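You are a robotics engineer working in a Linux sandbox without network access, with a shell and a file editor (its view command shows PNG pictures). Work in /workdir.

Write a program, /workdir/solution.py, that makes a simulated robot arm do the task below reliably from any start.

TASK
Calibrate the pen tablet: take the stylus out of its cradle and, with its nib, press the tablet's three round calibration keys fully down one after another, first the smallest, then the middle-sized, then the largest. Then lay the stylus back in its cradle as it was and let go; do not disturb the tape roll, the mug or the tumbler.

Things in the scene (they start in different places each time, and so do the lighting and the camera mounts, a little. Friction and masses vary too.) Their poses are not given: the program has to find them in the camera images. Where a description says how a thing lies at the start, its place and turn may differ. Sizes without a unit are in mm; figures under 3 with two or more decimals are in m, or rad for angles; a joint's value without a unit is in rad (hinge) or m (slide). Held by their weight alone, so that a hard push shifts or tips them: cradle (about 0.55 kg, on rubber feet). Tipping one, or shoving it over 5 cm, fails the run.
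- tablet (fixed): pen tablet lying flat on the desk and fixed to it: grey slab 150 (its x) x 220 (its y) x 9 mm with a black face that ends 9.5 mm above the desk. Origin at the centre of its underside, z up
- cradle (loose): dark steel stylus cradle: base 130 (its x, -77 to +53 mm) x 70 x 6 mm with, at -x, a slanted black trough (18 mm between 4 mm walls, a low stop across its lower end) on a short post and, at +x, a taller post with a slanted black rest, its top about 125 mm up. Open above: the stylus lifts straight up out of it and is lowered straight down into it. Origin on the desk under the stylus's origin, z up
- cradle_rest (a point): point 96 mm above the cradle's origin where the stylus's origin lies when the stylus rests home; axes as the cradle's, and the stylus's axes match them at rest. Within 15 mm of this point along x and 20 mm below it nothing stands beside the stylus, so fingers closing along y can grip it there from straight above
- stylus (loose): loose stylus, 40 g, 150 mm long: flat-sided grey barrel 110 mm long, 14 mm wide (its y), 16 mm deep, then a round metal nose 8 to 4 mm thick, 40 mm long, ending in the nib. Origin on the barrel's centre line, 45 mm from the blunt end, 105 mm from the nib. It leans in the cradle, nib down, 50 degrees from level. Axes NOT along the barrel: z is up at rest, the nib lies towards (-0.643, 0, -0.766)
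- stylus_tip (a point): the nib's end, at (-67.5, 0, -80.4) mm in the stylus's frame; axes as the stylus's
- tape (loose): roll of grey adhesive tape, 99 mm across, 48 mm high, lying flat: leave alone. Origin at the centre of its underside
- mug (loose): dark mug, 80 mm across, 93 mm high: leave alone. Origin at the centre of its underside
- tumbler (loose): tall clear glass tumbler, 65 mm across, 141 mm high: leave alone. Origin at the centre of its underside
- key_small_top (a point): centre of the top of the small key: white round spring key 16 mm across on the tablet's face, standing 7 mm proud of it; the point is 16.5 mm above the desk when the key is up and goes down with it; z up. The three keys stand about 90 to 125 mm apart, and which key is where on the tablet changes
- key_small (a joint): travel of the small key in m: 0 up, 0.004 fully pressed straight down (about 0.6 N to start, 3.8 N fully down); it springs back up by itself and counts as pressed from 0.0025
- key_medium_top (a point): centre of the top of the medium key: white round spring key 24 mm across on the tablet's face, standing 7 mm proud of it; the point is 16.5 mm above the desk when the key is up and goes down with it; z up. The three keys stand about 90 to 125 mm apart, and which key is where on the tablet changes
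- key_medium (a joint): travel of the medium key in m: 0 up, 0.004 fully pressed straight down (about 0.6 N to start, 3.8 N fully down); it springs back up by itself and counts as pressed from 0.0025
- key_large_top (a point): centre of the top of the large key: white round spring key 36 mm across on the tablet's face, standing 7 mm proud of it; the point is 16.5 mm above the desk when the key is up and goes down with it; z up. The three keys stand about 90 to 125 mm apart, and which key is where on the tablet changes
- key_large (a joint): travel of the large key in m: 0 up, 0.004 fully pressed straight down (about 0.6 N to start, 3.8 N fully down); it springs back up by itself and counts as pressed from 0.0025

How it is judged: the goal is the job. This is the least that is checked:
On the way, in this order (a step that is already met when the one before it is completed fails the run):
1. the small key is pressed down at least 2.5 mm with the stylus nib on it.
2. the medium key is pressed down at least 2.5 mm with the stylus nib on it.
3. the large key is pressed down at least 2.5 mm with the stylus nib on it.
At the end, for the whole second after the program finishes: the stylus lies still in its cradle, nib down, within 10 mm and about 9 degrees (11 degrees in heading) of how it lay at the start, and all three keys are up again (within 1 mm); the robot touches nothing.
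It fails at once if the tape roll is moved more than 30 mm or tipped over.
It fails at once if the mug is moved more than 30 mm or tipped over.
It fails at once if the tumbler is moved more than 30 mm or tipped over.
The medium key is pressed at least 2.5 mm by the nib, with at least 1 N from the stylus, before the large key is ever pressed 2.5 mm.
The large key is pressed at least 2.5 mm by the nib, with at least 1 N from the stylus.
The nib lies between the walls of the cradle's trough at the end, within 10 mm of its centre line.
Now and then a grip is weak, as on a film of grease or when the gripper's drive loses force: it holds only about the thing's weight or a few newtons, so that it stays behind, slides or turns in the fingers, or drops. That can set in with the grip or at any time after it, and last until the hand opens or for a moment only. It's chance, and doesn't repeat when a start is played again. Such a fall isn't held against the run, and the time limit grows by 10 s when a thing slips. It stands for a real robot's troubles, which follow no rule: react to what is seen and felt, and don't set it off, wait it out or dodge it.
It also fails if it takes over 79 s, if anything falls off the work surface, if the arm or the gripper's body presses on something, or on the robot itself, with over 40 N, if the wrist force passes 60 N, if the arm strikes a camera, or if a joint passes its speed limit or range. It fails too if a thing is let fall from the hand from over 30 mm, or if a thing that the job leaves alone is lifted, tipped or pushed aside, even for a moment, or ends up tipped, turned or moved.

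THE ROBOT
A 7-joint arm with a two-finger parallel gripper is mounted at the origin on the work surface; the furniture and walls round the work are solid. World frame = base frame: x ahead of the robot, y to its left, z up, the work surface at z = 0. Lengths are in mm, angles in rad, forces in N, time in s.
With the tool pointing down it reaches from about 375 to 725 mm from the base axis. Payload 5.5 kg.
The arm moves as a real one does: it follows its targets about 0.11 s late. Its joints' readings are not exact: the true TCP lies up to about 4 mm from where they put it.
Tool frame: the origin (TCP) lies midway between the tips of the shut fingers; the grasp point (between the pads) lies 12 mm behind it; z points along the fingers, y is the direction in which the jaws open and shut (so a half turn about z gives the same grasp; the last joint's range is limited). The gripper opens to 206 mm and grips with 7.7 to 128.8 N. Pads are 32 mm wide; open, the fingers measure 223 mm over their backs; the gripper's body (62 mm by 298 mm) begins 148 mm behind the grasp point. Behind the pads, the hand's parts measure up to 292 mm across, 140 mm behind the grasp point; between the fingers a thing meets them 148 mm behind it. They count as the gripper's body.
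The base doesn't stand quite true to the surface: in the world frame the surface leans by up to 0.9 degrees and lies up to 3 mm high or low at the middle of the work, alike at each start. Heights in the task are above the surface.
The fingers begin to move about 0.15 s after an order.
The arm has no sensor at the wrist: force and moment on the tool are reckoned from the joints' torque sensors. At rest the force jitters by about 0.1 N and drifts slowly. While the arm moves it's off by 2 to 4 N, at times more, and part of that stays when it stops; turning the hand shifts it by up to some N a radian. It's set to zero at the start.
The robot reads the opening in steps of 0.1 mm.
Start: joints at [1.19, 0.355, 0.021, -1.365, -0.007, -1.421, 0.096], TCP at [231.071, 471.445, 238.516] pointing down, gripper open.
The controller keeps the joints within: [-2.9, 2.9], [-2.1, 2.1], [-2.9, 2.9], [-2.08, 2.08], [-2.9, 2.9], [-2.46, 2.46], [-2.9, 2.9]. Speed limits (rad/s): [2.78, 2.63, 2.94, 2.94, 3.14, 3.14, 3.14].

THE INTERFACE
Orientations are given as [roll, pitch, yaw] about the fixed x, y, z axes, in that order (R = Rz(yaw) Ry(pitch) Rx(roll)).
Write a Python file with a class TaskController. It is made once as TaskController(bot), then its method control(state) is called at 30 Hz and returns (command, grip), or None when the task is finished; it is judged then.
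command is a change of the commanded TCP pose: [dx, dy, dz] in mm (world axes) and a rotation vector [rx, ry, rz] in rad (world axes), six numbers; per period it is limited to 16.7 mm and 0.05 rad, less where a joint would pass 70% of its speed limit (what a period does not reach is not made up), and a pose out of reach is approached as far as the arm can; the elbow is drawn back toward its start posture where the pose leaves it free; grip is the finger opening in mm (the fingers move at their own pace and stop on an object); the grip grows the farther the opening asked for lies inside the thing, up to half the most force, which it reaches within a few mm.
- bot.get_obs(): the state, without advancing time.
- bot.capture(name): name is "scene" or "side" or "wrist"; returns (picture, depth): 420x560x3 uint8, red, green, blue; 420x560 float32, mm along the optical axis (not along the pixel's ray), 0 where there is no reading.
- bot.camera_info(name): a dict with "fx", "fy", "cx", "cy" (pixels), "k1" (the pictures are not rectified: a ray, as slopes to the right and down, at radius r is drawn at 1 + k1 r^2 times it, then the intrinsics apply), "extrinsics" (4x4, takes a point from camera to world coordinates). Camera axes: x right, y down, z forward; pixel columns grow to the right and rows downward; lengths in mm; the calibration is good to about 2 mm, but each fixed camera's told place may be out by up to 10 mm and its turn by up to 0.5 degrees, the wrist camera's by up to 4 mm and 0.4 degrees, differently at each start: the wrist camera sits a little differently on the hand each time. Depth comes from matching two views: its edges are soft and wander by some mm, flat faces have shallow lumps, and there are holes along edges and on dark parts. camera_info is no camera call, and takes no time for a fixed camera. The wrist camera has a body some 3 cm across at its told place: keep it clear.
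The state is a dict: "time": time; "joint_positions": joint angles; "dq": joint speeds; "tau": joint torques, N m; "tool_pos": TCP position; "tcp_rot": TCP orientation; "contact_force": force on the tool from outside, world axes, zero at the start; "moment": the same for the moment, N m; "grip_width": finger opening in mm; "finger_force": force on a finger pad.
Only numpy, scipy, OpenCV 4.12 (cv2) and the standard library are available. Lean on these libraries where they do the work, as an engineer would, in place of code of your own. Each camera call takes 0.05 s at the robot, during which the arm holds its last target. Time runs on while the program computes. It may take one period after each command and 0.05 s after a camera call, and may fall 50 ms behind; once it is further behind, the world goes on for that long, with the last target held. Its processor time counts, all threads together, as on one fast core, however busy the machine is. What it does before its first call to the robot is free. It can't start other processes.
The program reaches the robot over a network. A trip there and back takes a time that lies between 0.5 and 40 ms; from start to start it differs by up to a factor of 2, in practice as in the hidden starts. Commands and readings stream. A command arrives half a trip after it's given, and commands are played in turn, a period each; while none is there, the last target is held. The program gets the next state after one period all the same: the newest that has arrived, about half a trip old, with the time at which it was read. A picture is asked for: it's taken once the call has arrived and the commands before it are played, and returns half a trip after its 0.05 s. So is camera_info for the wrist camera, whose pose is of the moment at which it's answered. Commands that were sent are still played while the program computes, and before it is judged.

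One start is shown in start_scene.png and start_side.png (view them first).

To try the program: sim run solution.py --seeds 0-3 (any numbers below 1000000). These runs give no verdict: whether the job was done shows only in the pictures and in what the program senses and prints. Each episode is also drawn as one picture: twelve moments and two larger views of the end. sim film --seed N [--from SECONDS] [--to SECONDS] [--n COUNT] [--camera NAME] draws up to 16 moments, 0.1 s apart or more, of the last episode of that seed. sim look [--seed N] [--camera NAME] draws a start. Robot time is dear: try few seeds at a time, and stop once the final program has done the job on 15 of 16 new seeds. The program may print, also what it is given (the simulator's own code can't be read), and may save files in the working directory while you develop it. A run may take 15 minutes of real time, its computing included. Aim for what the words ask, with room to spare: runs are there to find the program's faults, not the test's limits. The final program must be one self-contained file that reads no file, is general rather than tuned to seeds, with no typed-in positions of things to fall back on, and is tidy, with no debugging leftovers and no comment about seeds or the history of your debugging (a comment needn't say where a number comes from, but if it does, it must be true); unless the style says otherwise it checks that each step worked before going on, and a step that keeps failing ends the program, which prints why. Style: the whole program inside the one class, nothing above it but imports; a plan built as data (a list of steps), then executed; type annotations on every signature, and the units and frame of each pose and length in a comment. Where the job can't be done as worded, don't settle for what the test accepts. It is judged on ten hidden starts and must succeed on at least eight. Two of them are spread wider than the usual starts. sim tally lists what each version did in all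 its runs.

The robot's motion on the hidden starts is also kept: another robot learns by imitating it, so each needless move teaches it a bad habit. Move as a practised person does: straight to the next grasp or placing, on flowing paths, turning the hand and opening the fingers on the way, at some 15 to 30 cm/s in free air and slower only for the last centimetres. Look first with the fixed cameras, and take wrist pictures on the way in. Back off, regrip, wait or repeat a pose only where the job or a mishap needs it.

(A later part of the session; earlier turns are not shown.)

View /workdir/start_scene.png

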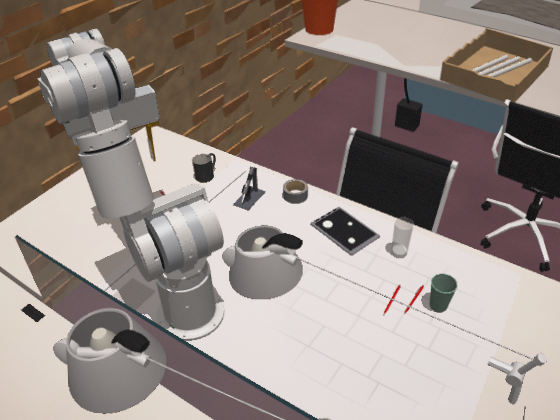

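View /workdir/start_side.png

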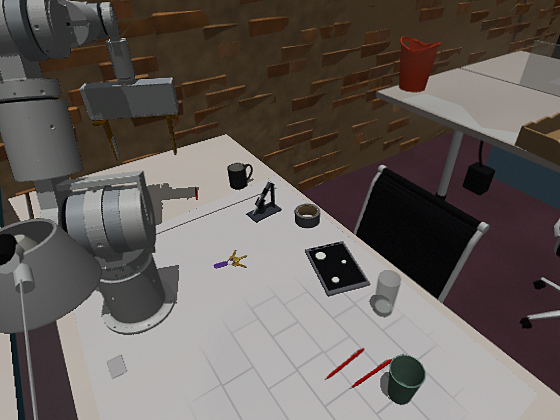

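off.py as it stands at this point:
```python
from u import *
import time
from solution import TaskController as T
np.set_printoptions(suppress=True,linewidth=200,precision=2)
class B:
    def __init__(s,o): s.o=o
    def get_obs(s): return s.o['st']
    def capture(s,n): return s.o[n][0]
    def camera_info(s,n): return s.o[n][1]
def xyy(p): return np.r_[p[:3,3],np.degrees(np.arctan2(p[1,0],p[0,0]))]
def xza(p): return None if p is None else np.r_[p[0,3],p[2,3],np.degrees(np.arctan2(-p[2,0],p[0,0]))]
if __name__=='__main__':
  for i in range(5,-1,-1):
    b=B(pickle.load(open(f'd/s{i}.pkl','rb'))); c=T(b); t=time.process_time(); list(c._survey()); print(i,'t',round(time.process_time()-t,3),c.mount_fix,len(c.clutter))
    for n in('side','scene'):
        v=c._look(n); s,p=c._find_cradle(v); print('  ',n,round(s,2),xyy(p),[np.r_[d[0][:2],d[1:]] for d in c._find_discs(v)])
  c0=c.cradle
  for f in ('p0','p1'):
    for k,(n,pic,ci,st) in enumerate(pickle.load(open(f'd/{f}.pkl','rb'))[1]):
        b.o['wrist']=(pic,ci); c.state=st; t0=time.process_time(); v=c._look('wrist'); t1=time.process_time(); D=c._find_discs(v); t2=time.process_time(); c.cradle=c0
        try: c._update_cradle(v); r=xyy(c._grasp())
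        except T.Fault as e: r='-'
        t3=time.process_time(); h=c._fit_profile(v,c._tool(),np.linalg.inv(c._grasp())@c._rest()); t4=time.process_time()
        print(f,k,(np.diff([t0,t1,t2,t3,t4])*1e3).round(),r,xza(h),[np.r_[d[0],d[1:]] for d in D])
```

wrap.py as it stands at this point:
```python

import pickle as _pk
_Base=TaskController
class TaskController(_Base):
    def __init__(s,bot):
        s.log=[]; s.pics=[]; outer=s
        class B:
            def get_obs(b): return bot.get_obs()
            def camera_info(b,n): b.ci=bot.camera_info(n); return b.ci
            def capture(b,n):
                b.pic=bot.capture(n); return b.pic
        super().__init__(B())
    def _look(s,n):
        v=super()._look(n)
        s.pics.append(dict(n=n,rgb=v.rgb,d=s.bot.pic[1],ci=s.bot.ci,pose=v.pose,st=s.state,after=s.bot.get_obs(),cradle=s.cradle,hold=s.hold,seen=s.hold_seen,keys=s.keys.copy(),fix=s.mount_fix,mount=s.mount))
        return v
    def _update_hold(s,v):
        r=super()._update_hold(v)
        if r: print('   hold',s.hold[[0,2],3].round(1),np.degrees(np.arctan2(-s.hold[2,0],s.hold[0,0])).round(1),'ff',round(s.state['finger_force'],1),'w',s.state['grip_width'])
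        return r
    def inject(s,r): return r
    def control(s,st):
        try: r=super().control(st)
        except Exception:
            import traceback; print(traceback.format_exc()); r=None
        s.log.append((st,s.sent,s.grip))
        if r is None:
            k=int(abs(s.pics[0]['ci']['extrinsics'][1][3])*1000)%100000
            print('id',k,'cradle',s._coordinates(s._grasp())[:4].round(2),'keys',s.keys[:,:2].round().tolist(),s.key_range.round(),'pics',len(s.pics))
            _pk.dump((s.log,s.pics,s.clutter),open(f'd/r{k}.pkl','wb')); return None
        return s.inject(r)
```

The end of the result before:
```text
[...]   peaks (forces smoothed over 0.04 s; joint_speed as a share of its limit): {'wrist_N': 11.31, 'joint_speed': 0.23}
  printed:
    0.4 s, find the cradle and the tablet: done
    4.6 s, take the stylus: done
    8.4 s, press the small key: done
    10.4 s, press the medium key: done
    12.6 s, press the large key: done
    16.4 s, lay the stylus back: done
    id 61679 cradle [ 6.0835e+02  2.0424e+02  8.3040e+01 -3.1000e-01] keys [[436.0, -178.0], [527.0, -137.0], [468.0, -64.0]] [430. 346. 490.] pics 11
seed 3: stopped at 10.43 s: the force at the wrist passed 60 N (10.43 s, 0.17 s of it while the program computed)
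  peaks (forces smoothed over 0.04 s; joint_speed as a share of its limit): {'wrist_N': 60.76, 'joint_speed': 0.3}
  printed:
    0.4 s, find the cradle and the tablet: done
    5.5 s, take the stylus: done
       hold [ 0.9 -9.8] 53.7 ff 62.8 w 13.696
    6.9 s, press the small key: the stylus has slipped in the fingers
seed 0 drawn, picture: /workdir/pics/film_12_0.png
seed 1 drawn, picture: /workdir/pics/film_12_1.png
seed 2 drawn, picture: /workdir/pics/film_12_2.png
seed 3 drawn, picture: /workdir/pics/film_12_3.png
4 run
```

```bash
cd /workdir; sim film --seed 3 --from 7.4 --to 10.43 --n 12 --camera wrist; ls -t pics | head -3; ls d
```

View /workdir/pics/film_12_3.png

```text
picture: /workdir/pics/part_0_3.png
part_0_3.png
film_12_3.png
film_12_2.png
p0.pkl
p1.pkl
r59127.pkl
r61679.pkl
r63501.pkl
s0.pkl
s1.pkl
s2.pkl
s3.pkl
s4.pkl
s5.pkl
```

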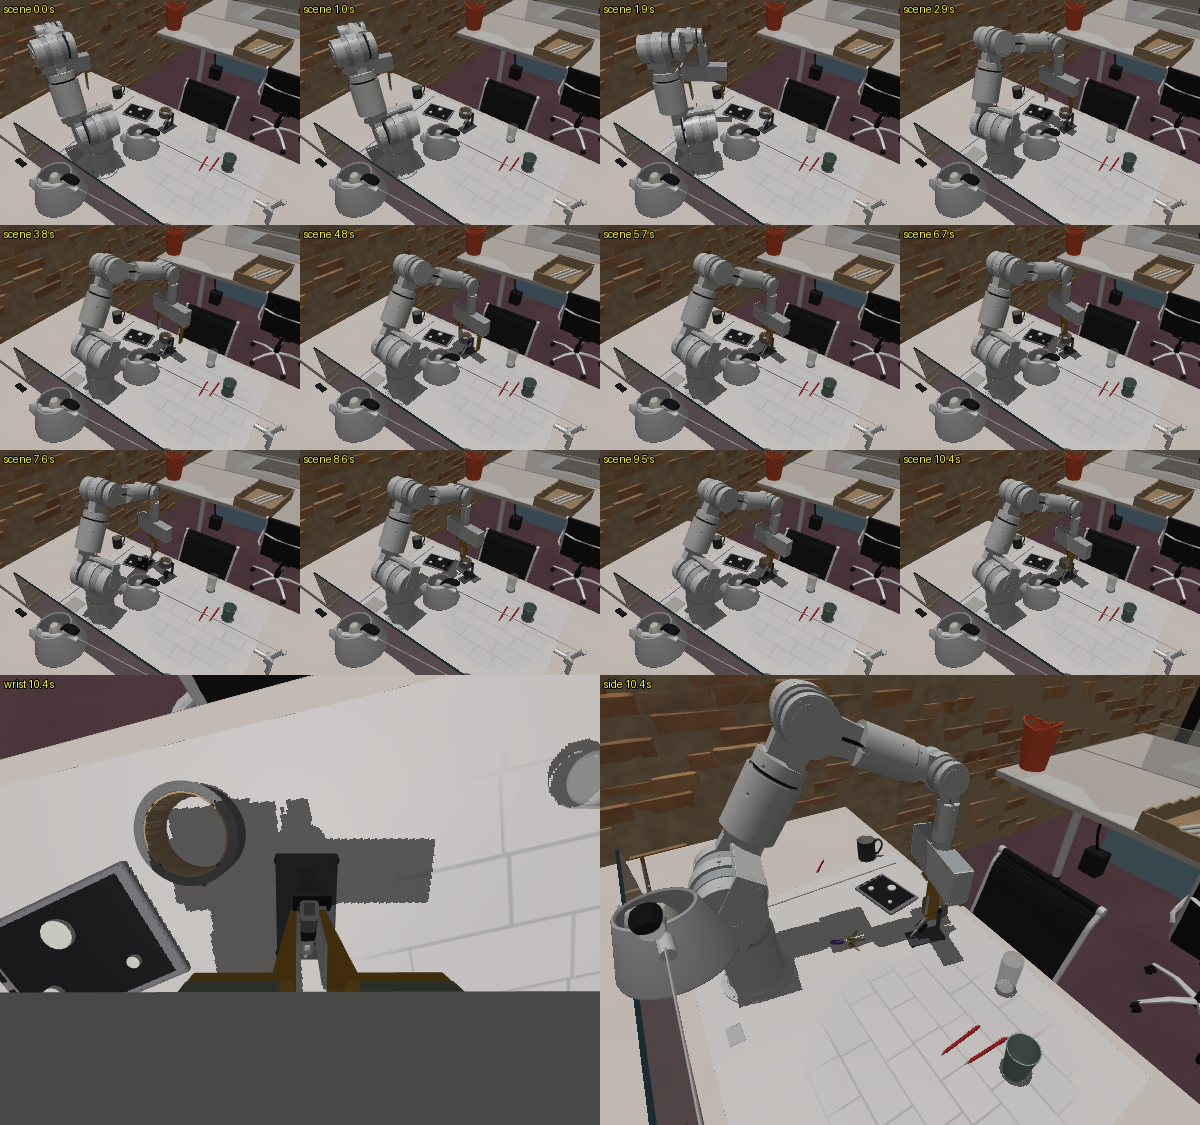

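View /workdir/pics/part_0_3.png

```bash
cd /workdir; cat > an.py <<'E'
from off import *
import sys
def load(k):
    log,pics,cl=pickle.load(open(f'd/r{k}.pkl','rb')); b=B({'st':log[0][0]}); c=T(b); c.clutter=cl
    def view(i):
        p=pics[i]; b.o[p['n']]=((p['rgb'],p['d']),p['ci']); c.state=p['st']; c.mount_fix=p['fix']; c.mount=p['mount']; c.cradle=p['cradle']; c.keys=p['keys'].copy(); c.hold=p['hold']; c.hold_seen=p['seen']; return c._look(p['n'])
    return log,pics,c,view
def plot(log,t0=0,t1=1e9,name='a.png'):
    L=[l for l in log if t0<=l[0]['time']<=t1]; t=np.array([l[0]['time'] for l in L]); im=np.full((1250,1800,3),255,np.uint8); X=60+(t-t[0])/(t[-1]-t[0])*1720
    P=np.array([l[0]['tool_pos'] for l in L]); S=np.array([l[1][:3,3] for l in L]); F=np.array([l[0]['contact_force'] for l in L]); V=np.gradient(P,t+np.arange(len(t))*1e-6,axis=0)
    for r,(n,Y) in enumerate([('z',np.c_[P[:,2],S[:,2]]),('v',V),('F',F),('grip',np.array([[min(l[0]['grip_width'],70),l[0]['finger_force']] for l in L])),('err',np.clip(P-S,-5,5))]):
        lo,hi=Y.min(),Y.max()+1e-6
        for s in np.arange(np.ceil(t[0]),t[-1]): x=int(np.interp(s,t,X)); cv2.line(im,(x,r*250),(x,r*250+250),(220,220,220)); cv2.putText(im,str(int(s)),(x,r*250+12),0,.4,0)
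        if lo<0: y=int(r*250+240+lo/(hi-lo)*225); cv2.line(im,(0,y),(1800,y),(200,200,200))
        for j in range(Y.shape[1]): cv2.polylines(im,[np.int32(np.c_[X,r*250+240-(Y[:,j]-lo)/(hi-lo)*225])],False,[(0,0,220),(0,150,0),(220,0,0)][j],1,cv2.LINE_AA)
        cv2.putText(im,f'{n} {hi:.0f}',(0,r*250+28),0,.5,0);cv2.putText(im,f'{lo:.0f}',(0,r*250+240),0,.5,0)
    cv2.imwrite(name,im)
if __name__=='__main__':
  for k in sys.argv[1:]:
    log,pics,c,view=load(k); print(k,pics[-1]['fix'])
    for i in range(3,len(pics)):
        v=view(i); p=pics[i]
        try: c._update_cradle(v); r=xyy(c._grasp())
        except T.Fault: r='-'
        h=None if p['hold'] is None else xza(c._fit_profile(v,v.pose@np.linalg.inv(c.mount),p['hold']))
        print(i,round(p['st']['time'],2),round(p['after']['time']-p['st']['time'],3),r,xza(p['hold']),h,[np.r_[d[0],d[1]].round(1) for d in sorted(c._find_discs(v),key=lambda d:d[1]) if d[2]>.8])
    l=c._find_in_cradle(v); print(' end',l is not None and xza(np.linalg.inv(c._rest())@l))
    plot(log)
E
python3 an.py 63501 61679 59127
```

View /workdir/a.png

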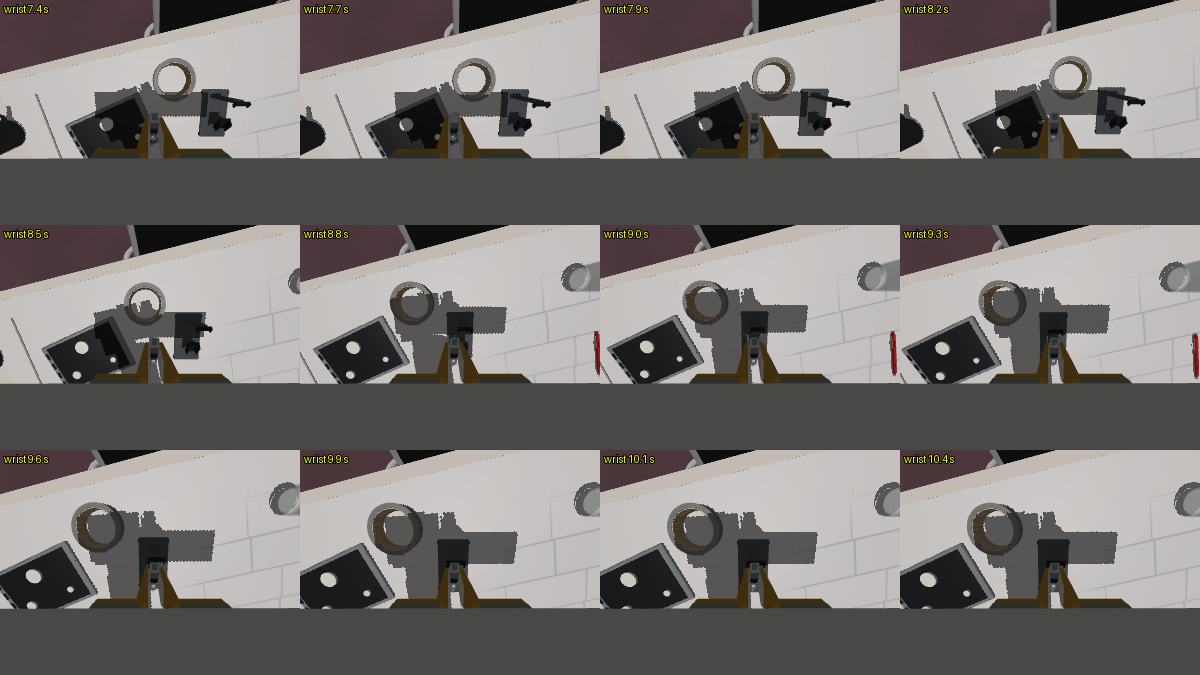

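```text
63501 [ 0.88 -1.98  0.  ]
3 1.8 0.067 [488.09 215.64  86.77   8.94] None None [array([480.1, -20.3,  17.7,  17. ]), array([528.4, -95.5,  16.2,  25. ])]
4 3.9 0.075 [489.84 213.23  86.77   8.98] [ -0.18 -12.65  49.31] [  1.72 -13.63  48.16] [array([480.7, -22.5,  17.7,  17.1])]
5 4.51 0.067 [489.58 213.59  85.56   9.18] [ -0.18 -12.65  49.31] [  1.16 -13.8   49.02] [array([480.4, -22.2,  16.5,  16.9]), array([528.3, -97.7,  15. ,  25.1]), array([ 431.7, -125.3,   15.9,   37.3])]
6 5.38 0.067 [489.59 213.52  88.     9.03] [ -0.18 -12.65  49.31] [  1.53 -13.81  48.45] [array([480.8, -21.2,  18.2,  17.1]), array([528.8, -96.6,  16.5,  25.3])]
7 7.44 0.067 [490.73 211.93  88.55  10.05] [ -0.18 -12.65  49.31] [  1.53 -13.81  48.45] [array([528.9, -96.7,  16.3,  24.8])]
8 9.34 0.067 [491.87 209.65  89.66  10.31] [ -0.18 -12.65  49.31] [  1.   -13.61  48.73] []
9 12.44 0.067 [489.44 213.44  86.96   8.79] [ -0.18 -12.65  49.31] [  1.   -13.61  48.73] [array([480. , -21.7,  17.8,  17.8]), array([528.4, -97.5,  16.3,  25. ]), array([ 431.8, -125.2,   17.1,   37.1])]
10 14.64 0.067 [489.86 213.78  86.57   9.05] None None [array([480.3, -22.2,  17.5,  16.8]), array([528.5, -97.4,  16. ,  25. ]), array([ 431.9, -125. ,   16.9,   37.3])]
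 end [0.75 0.5  0.29]
61679 [ 0.15 -2.02  0.  ]
3 2.47 0.067 [608.35 204.24  83.04 -17.82] None None [array([468.8, -62.8,  16.8,  36.7])]
4 4.6 0.067 [609.4  204.03  83.36 -17.91] [ -0.07 -12.65  49.14] [  0.72 -14.29  48.28] []
5 5.2 0.067 [609.22 203.89  83.28 -18.27] [ -0.07 -12.65  49.14] [  0.73 -14.28  47.99] [array([469. , -62.6,  17. ,  37.4])]
6 6.6 0.075 [610.73 205.07  83.37 -18.19] [ -0.07 -12.65  49.14] [  0.72 -14.29  48.28] [array([ 436.3, -177.9,   14.9,   17.2]), array([ 525.9, -135.6,   14.4,   21.9])]
7 8.81 0.067 - [ -0.07 -12.65  49.14] [  0.73 -14.28  47.99] [array([ 526.9, -137.1,   13.4,   24.2])]
8 10.81 0.067 - [ -0.07 -12.65  49.14] [  0.55 -14.45  47.99] []
9 14.14 0.067 [609.2  202.96  83.17 -18.07] [ -0.07 -12.65  49.14] [  0.36 -14.27  48.56] [array([468.3, -63.8,  16.9,  37.3])]
10 16.44 0.067 [609.04 203.97  83.16 -17.79] None None [array([468.7, -62.6,  16.9,  37.2])]
 end [0.75 0.5  0.29]
59127 [ 3.89 -0.79  0.  ]
3 3.16 0.075 [ 590.97 -100.33   80.33   -3.24] None None [array([562.9, 229. ,  18.8,  16.9])]
4 5.37 0.075 [ 592.32 -101.86   81.     -3.5 ] [ -0.14 -12.65  49.22] [  0.94 -15.37  48.36] []
5 5.97 0.067 [ 591.61 -101.56   79.51   -3.8 ] [ -0.14 -12.65  49.22] [  0.6  -15.    48.65] [array([564. , 227.9,  18.1,  17.2]), array([510.6, 157.5,  17.8,  25.5])]
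6 7.11 0.067 [ 591.4  -103.72   80.12   -3.05] [ -0.14 -12.65  49.22] [  0.92 -15.03  49.22] [array([563.4, 222.3,  17.6,  16.7])]
7 9.28 0.067 [592.48 -99.22  79.75  -3.58] [ -0.14 -12.65  49.22] [  0.43 -14.46  49.51] []
8 11.38 0.067 [ 591.71 -101.25   79.23   -4.33] [ -0.14 -12.65  49.22] [  0.77 -15.18  48.36] [array([564. , 224.5,  16.5,  16.5])]
9 12.38 0.067 - [ -0.14 -12.65  49.22] [  0.76 -15.18  48.65] [array([564.4, 222.3,  16. ,  16.2]), array([510.5, 152. ,  16.2,  24.3]), array([494. , 282.1,  17.3,  35.9])]
10 16.04 0.075 [591.65 -99.96  80.56  -3.68] [ -0.14 -12.65  49.22] [  0.58 -15.    48.94] [array([563.8, 229.1,  19. ,  17. ]), array([510.6, 158.5,  18.7,  25.2])]
11 18.25 0.075 [ 592.01 -101.37   80.27   -3.55] None None [array([563.9, 228. ,  18.8,  17.1]), array([510.6, 157.3,  18.5,  25.2])]
 end [1.26 1.49 0.29]
```

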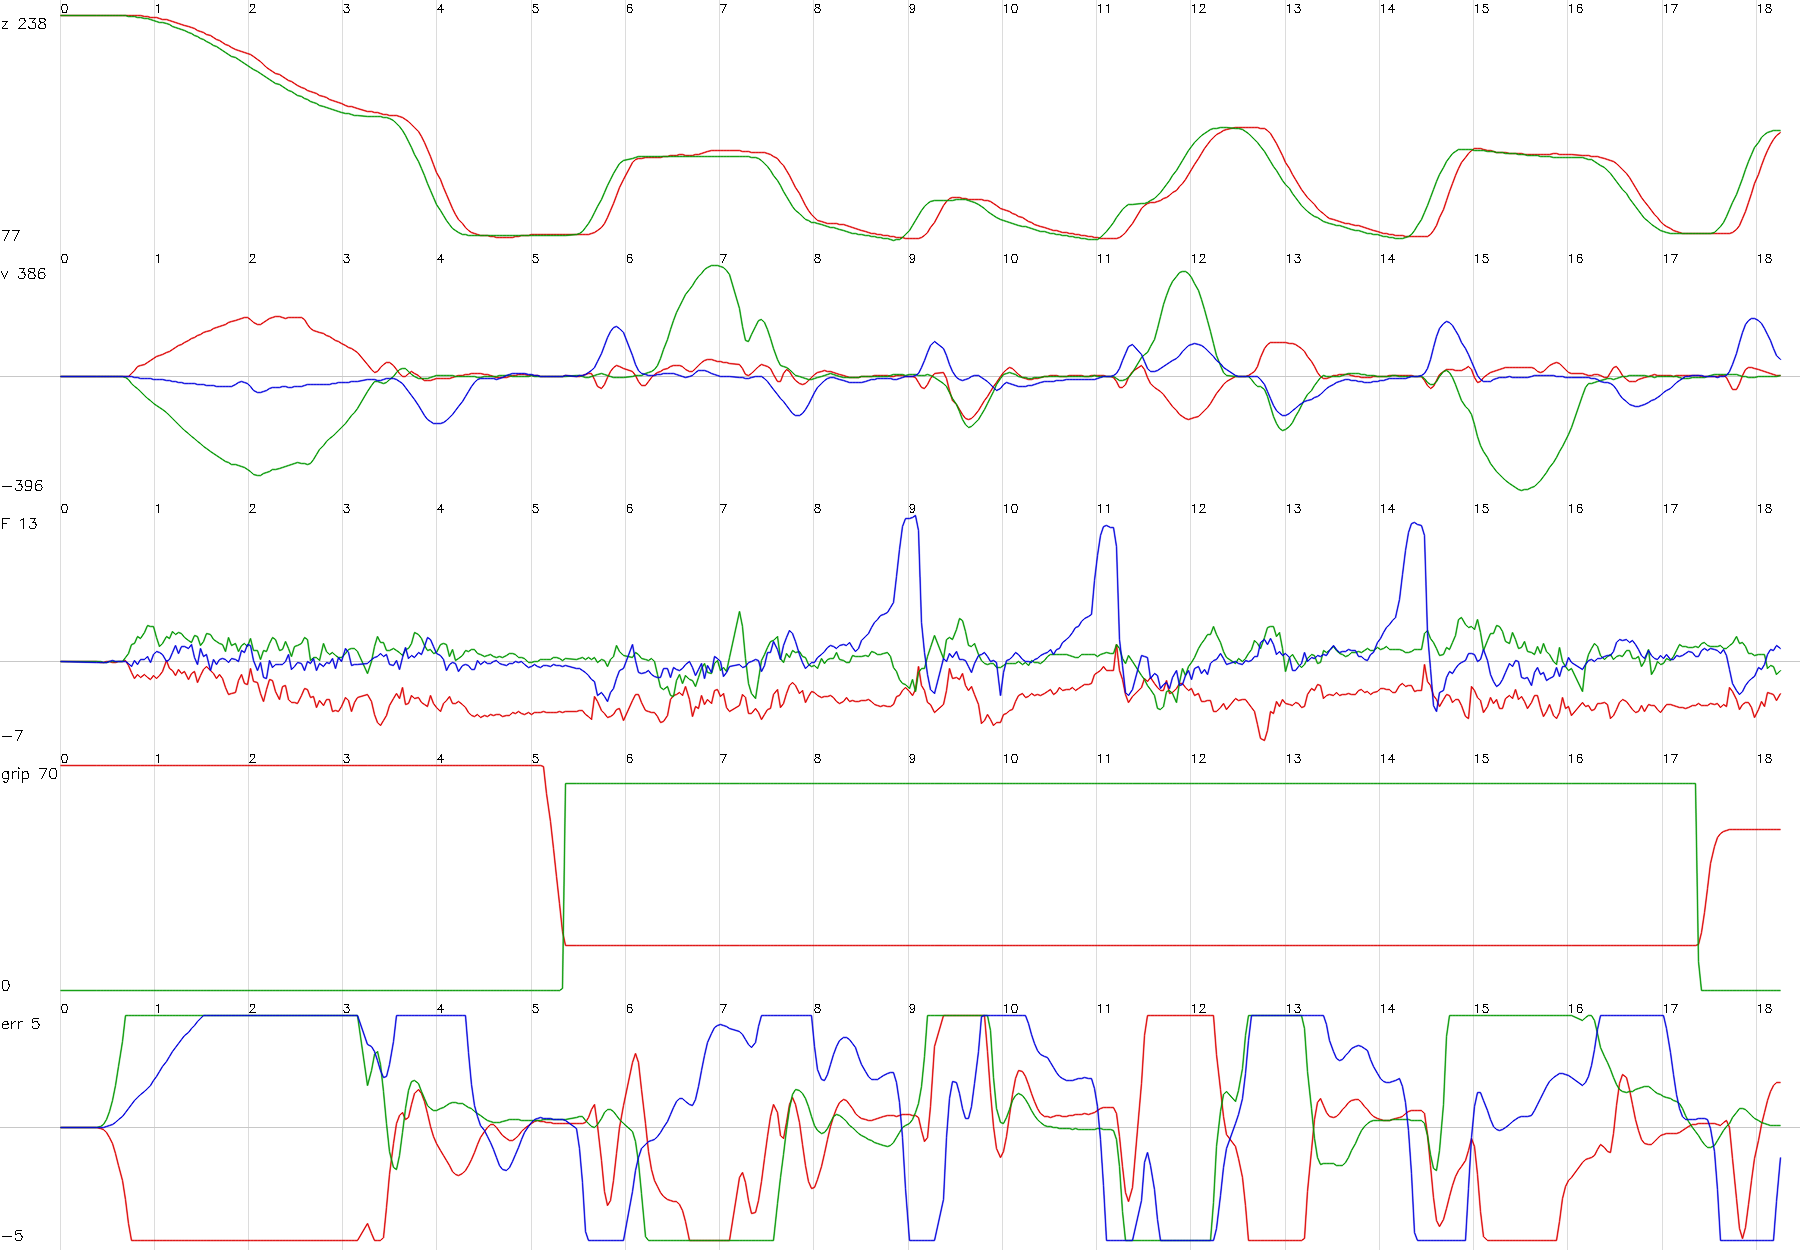

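```bash
cd /workdir; cat > geo.py <<'E'
from an import *
cv=np.full((1200,1900,3),(150,120,90),np.uint8); S=8; tiles=[]
for k,ii in (('63501',(6,7,9)),('59127',(6,9,10,7)),('61679',(9,))):
    log,pics,c,view=load(k)
    for i in ii:
        v=view(i)
        try:c._update_cradle(v)
        except T.Fault: continue
        P=c._apply(np.linalg.inv(c.cradle),v.points); m=(abs(P[...,1])<25)&(P[...,2]>12)&(P[...,2]<135)&(abs(P[...,0]+10)<70)
        if abs(c._apply(np.linalg.inv(c.cradle),v.pose[:3,3])[1])>100:
          for a,col in zip(P[m],v.rgb[m]):
            cv2.circle(cv,(int(680+a[0]*S),int(1150-a[2]*S)),2,(0,0,0) if abs(a[1])<6 else (0,255,255),-1)
          sg=np.sign(c._apply(np.linalg.inv(c.cradle),v.pose[:3,3])[1])
          x,z=np.meshgrid(np.arange(-75,58,1/3),np.arange(145,12,-1/3)); g=np.nan_to_num(c._sample(v,v.grey,c._apply(c.cradle,np.dstack([x,x*0+13*sg,z])))); tiles.append((255*(g/255)**.5).astype(np.uint8))
ax=np.array([-.643,-.766]);nn=np.array([-.766,.643]);o=np.array([0,96])
f=lambda L:np.int32([[680+a*S,1150-b*S] for a,b in L])
cv2.polylines(cv,[f([(o+s*ax+t*nn) for s,t in((-45,8),(65,8),(65,4),(105,2),(105,-2),(65,-4),(65,-8),(-45,-8))]),f([(-16,140),(-16,83),(16,83),(16,140)])],True,(0,0,255))
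for j,t in enumerate(tiles[:4]): cv[j//2*400:j//2*400+t.shape[0],1100+j%2*400:1100+j%2*400+t.shape[1]]=t[...,None]
# oblique probe picture, rectified to the near wall
n,pic,ci,st=pickle.load(open('d/p0.pkl','rb'))[1][5]; log,pics,c,view=load('63501'); view(6); c.bot.o['wrist']=(pic,ci); v=c._look('wrist'); c._update_cradle(v)
x,z=np.meshgrid((np.arange(1100)-680)/S,(1150-np.arange(1200))/S); g=np.nan_to_num(c._sample(v,v.grey,c._apply(c.cradle,np.dstack([x,x*0-11,z])))); g=cv2.cvtColor((255*(g/255)**.45).astype(np.uint8),cv2.COLOR_GRAY2BGR)
cv2.polylines(g,[f([(o+s*ax+t*nn) for s,t in((-45,8),(65,8),(65,4),(105,2),(105,-2),(65,-4),(65,-8),(-45,-8))]),f([(-16,140),(-16,83),(16,83),(16,140)])],True,(0,0,255))
cv2.imwrite('a.png',cv2.resize(np.hstack([cv,g]),None,fx=.66,fy=.66,interpolation=cv2.INTER_AREA))
E
python3 geo.py; sim film --seed 3 --from 5.2 --to 10.43 --n 2 --camera wrist
```

View /workdir/a.png

```text
picture: /workdir/pics/part_1_3.png
```

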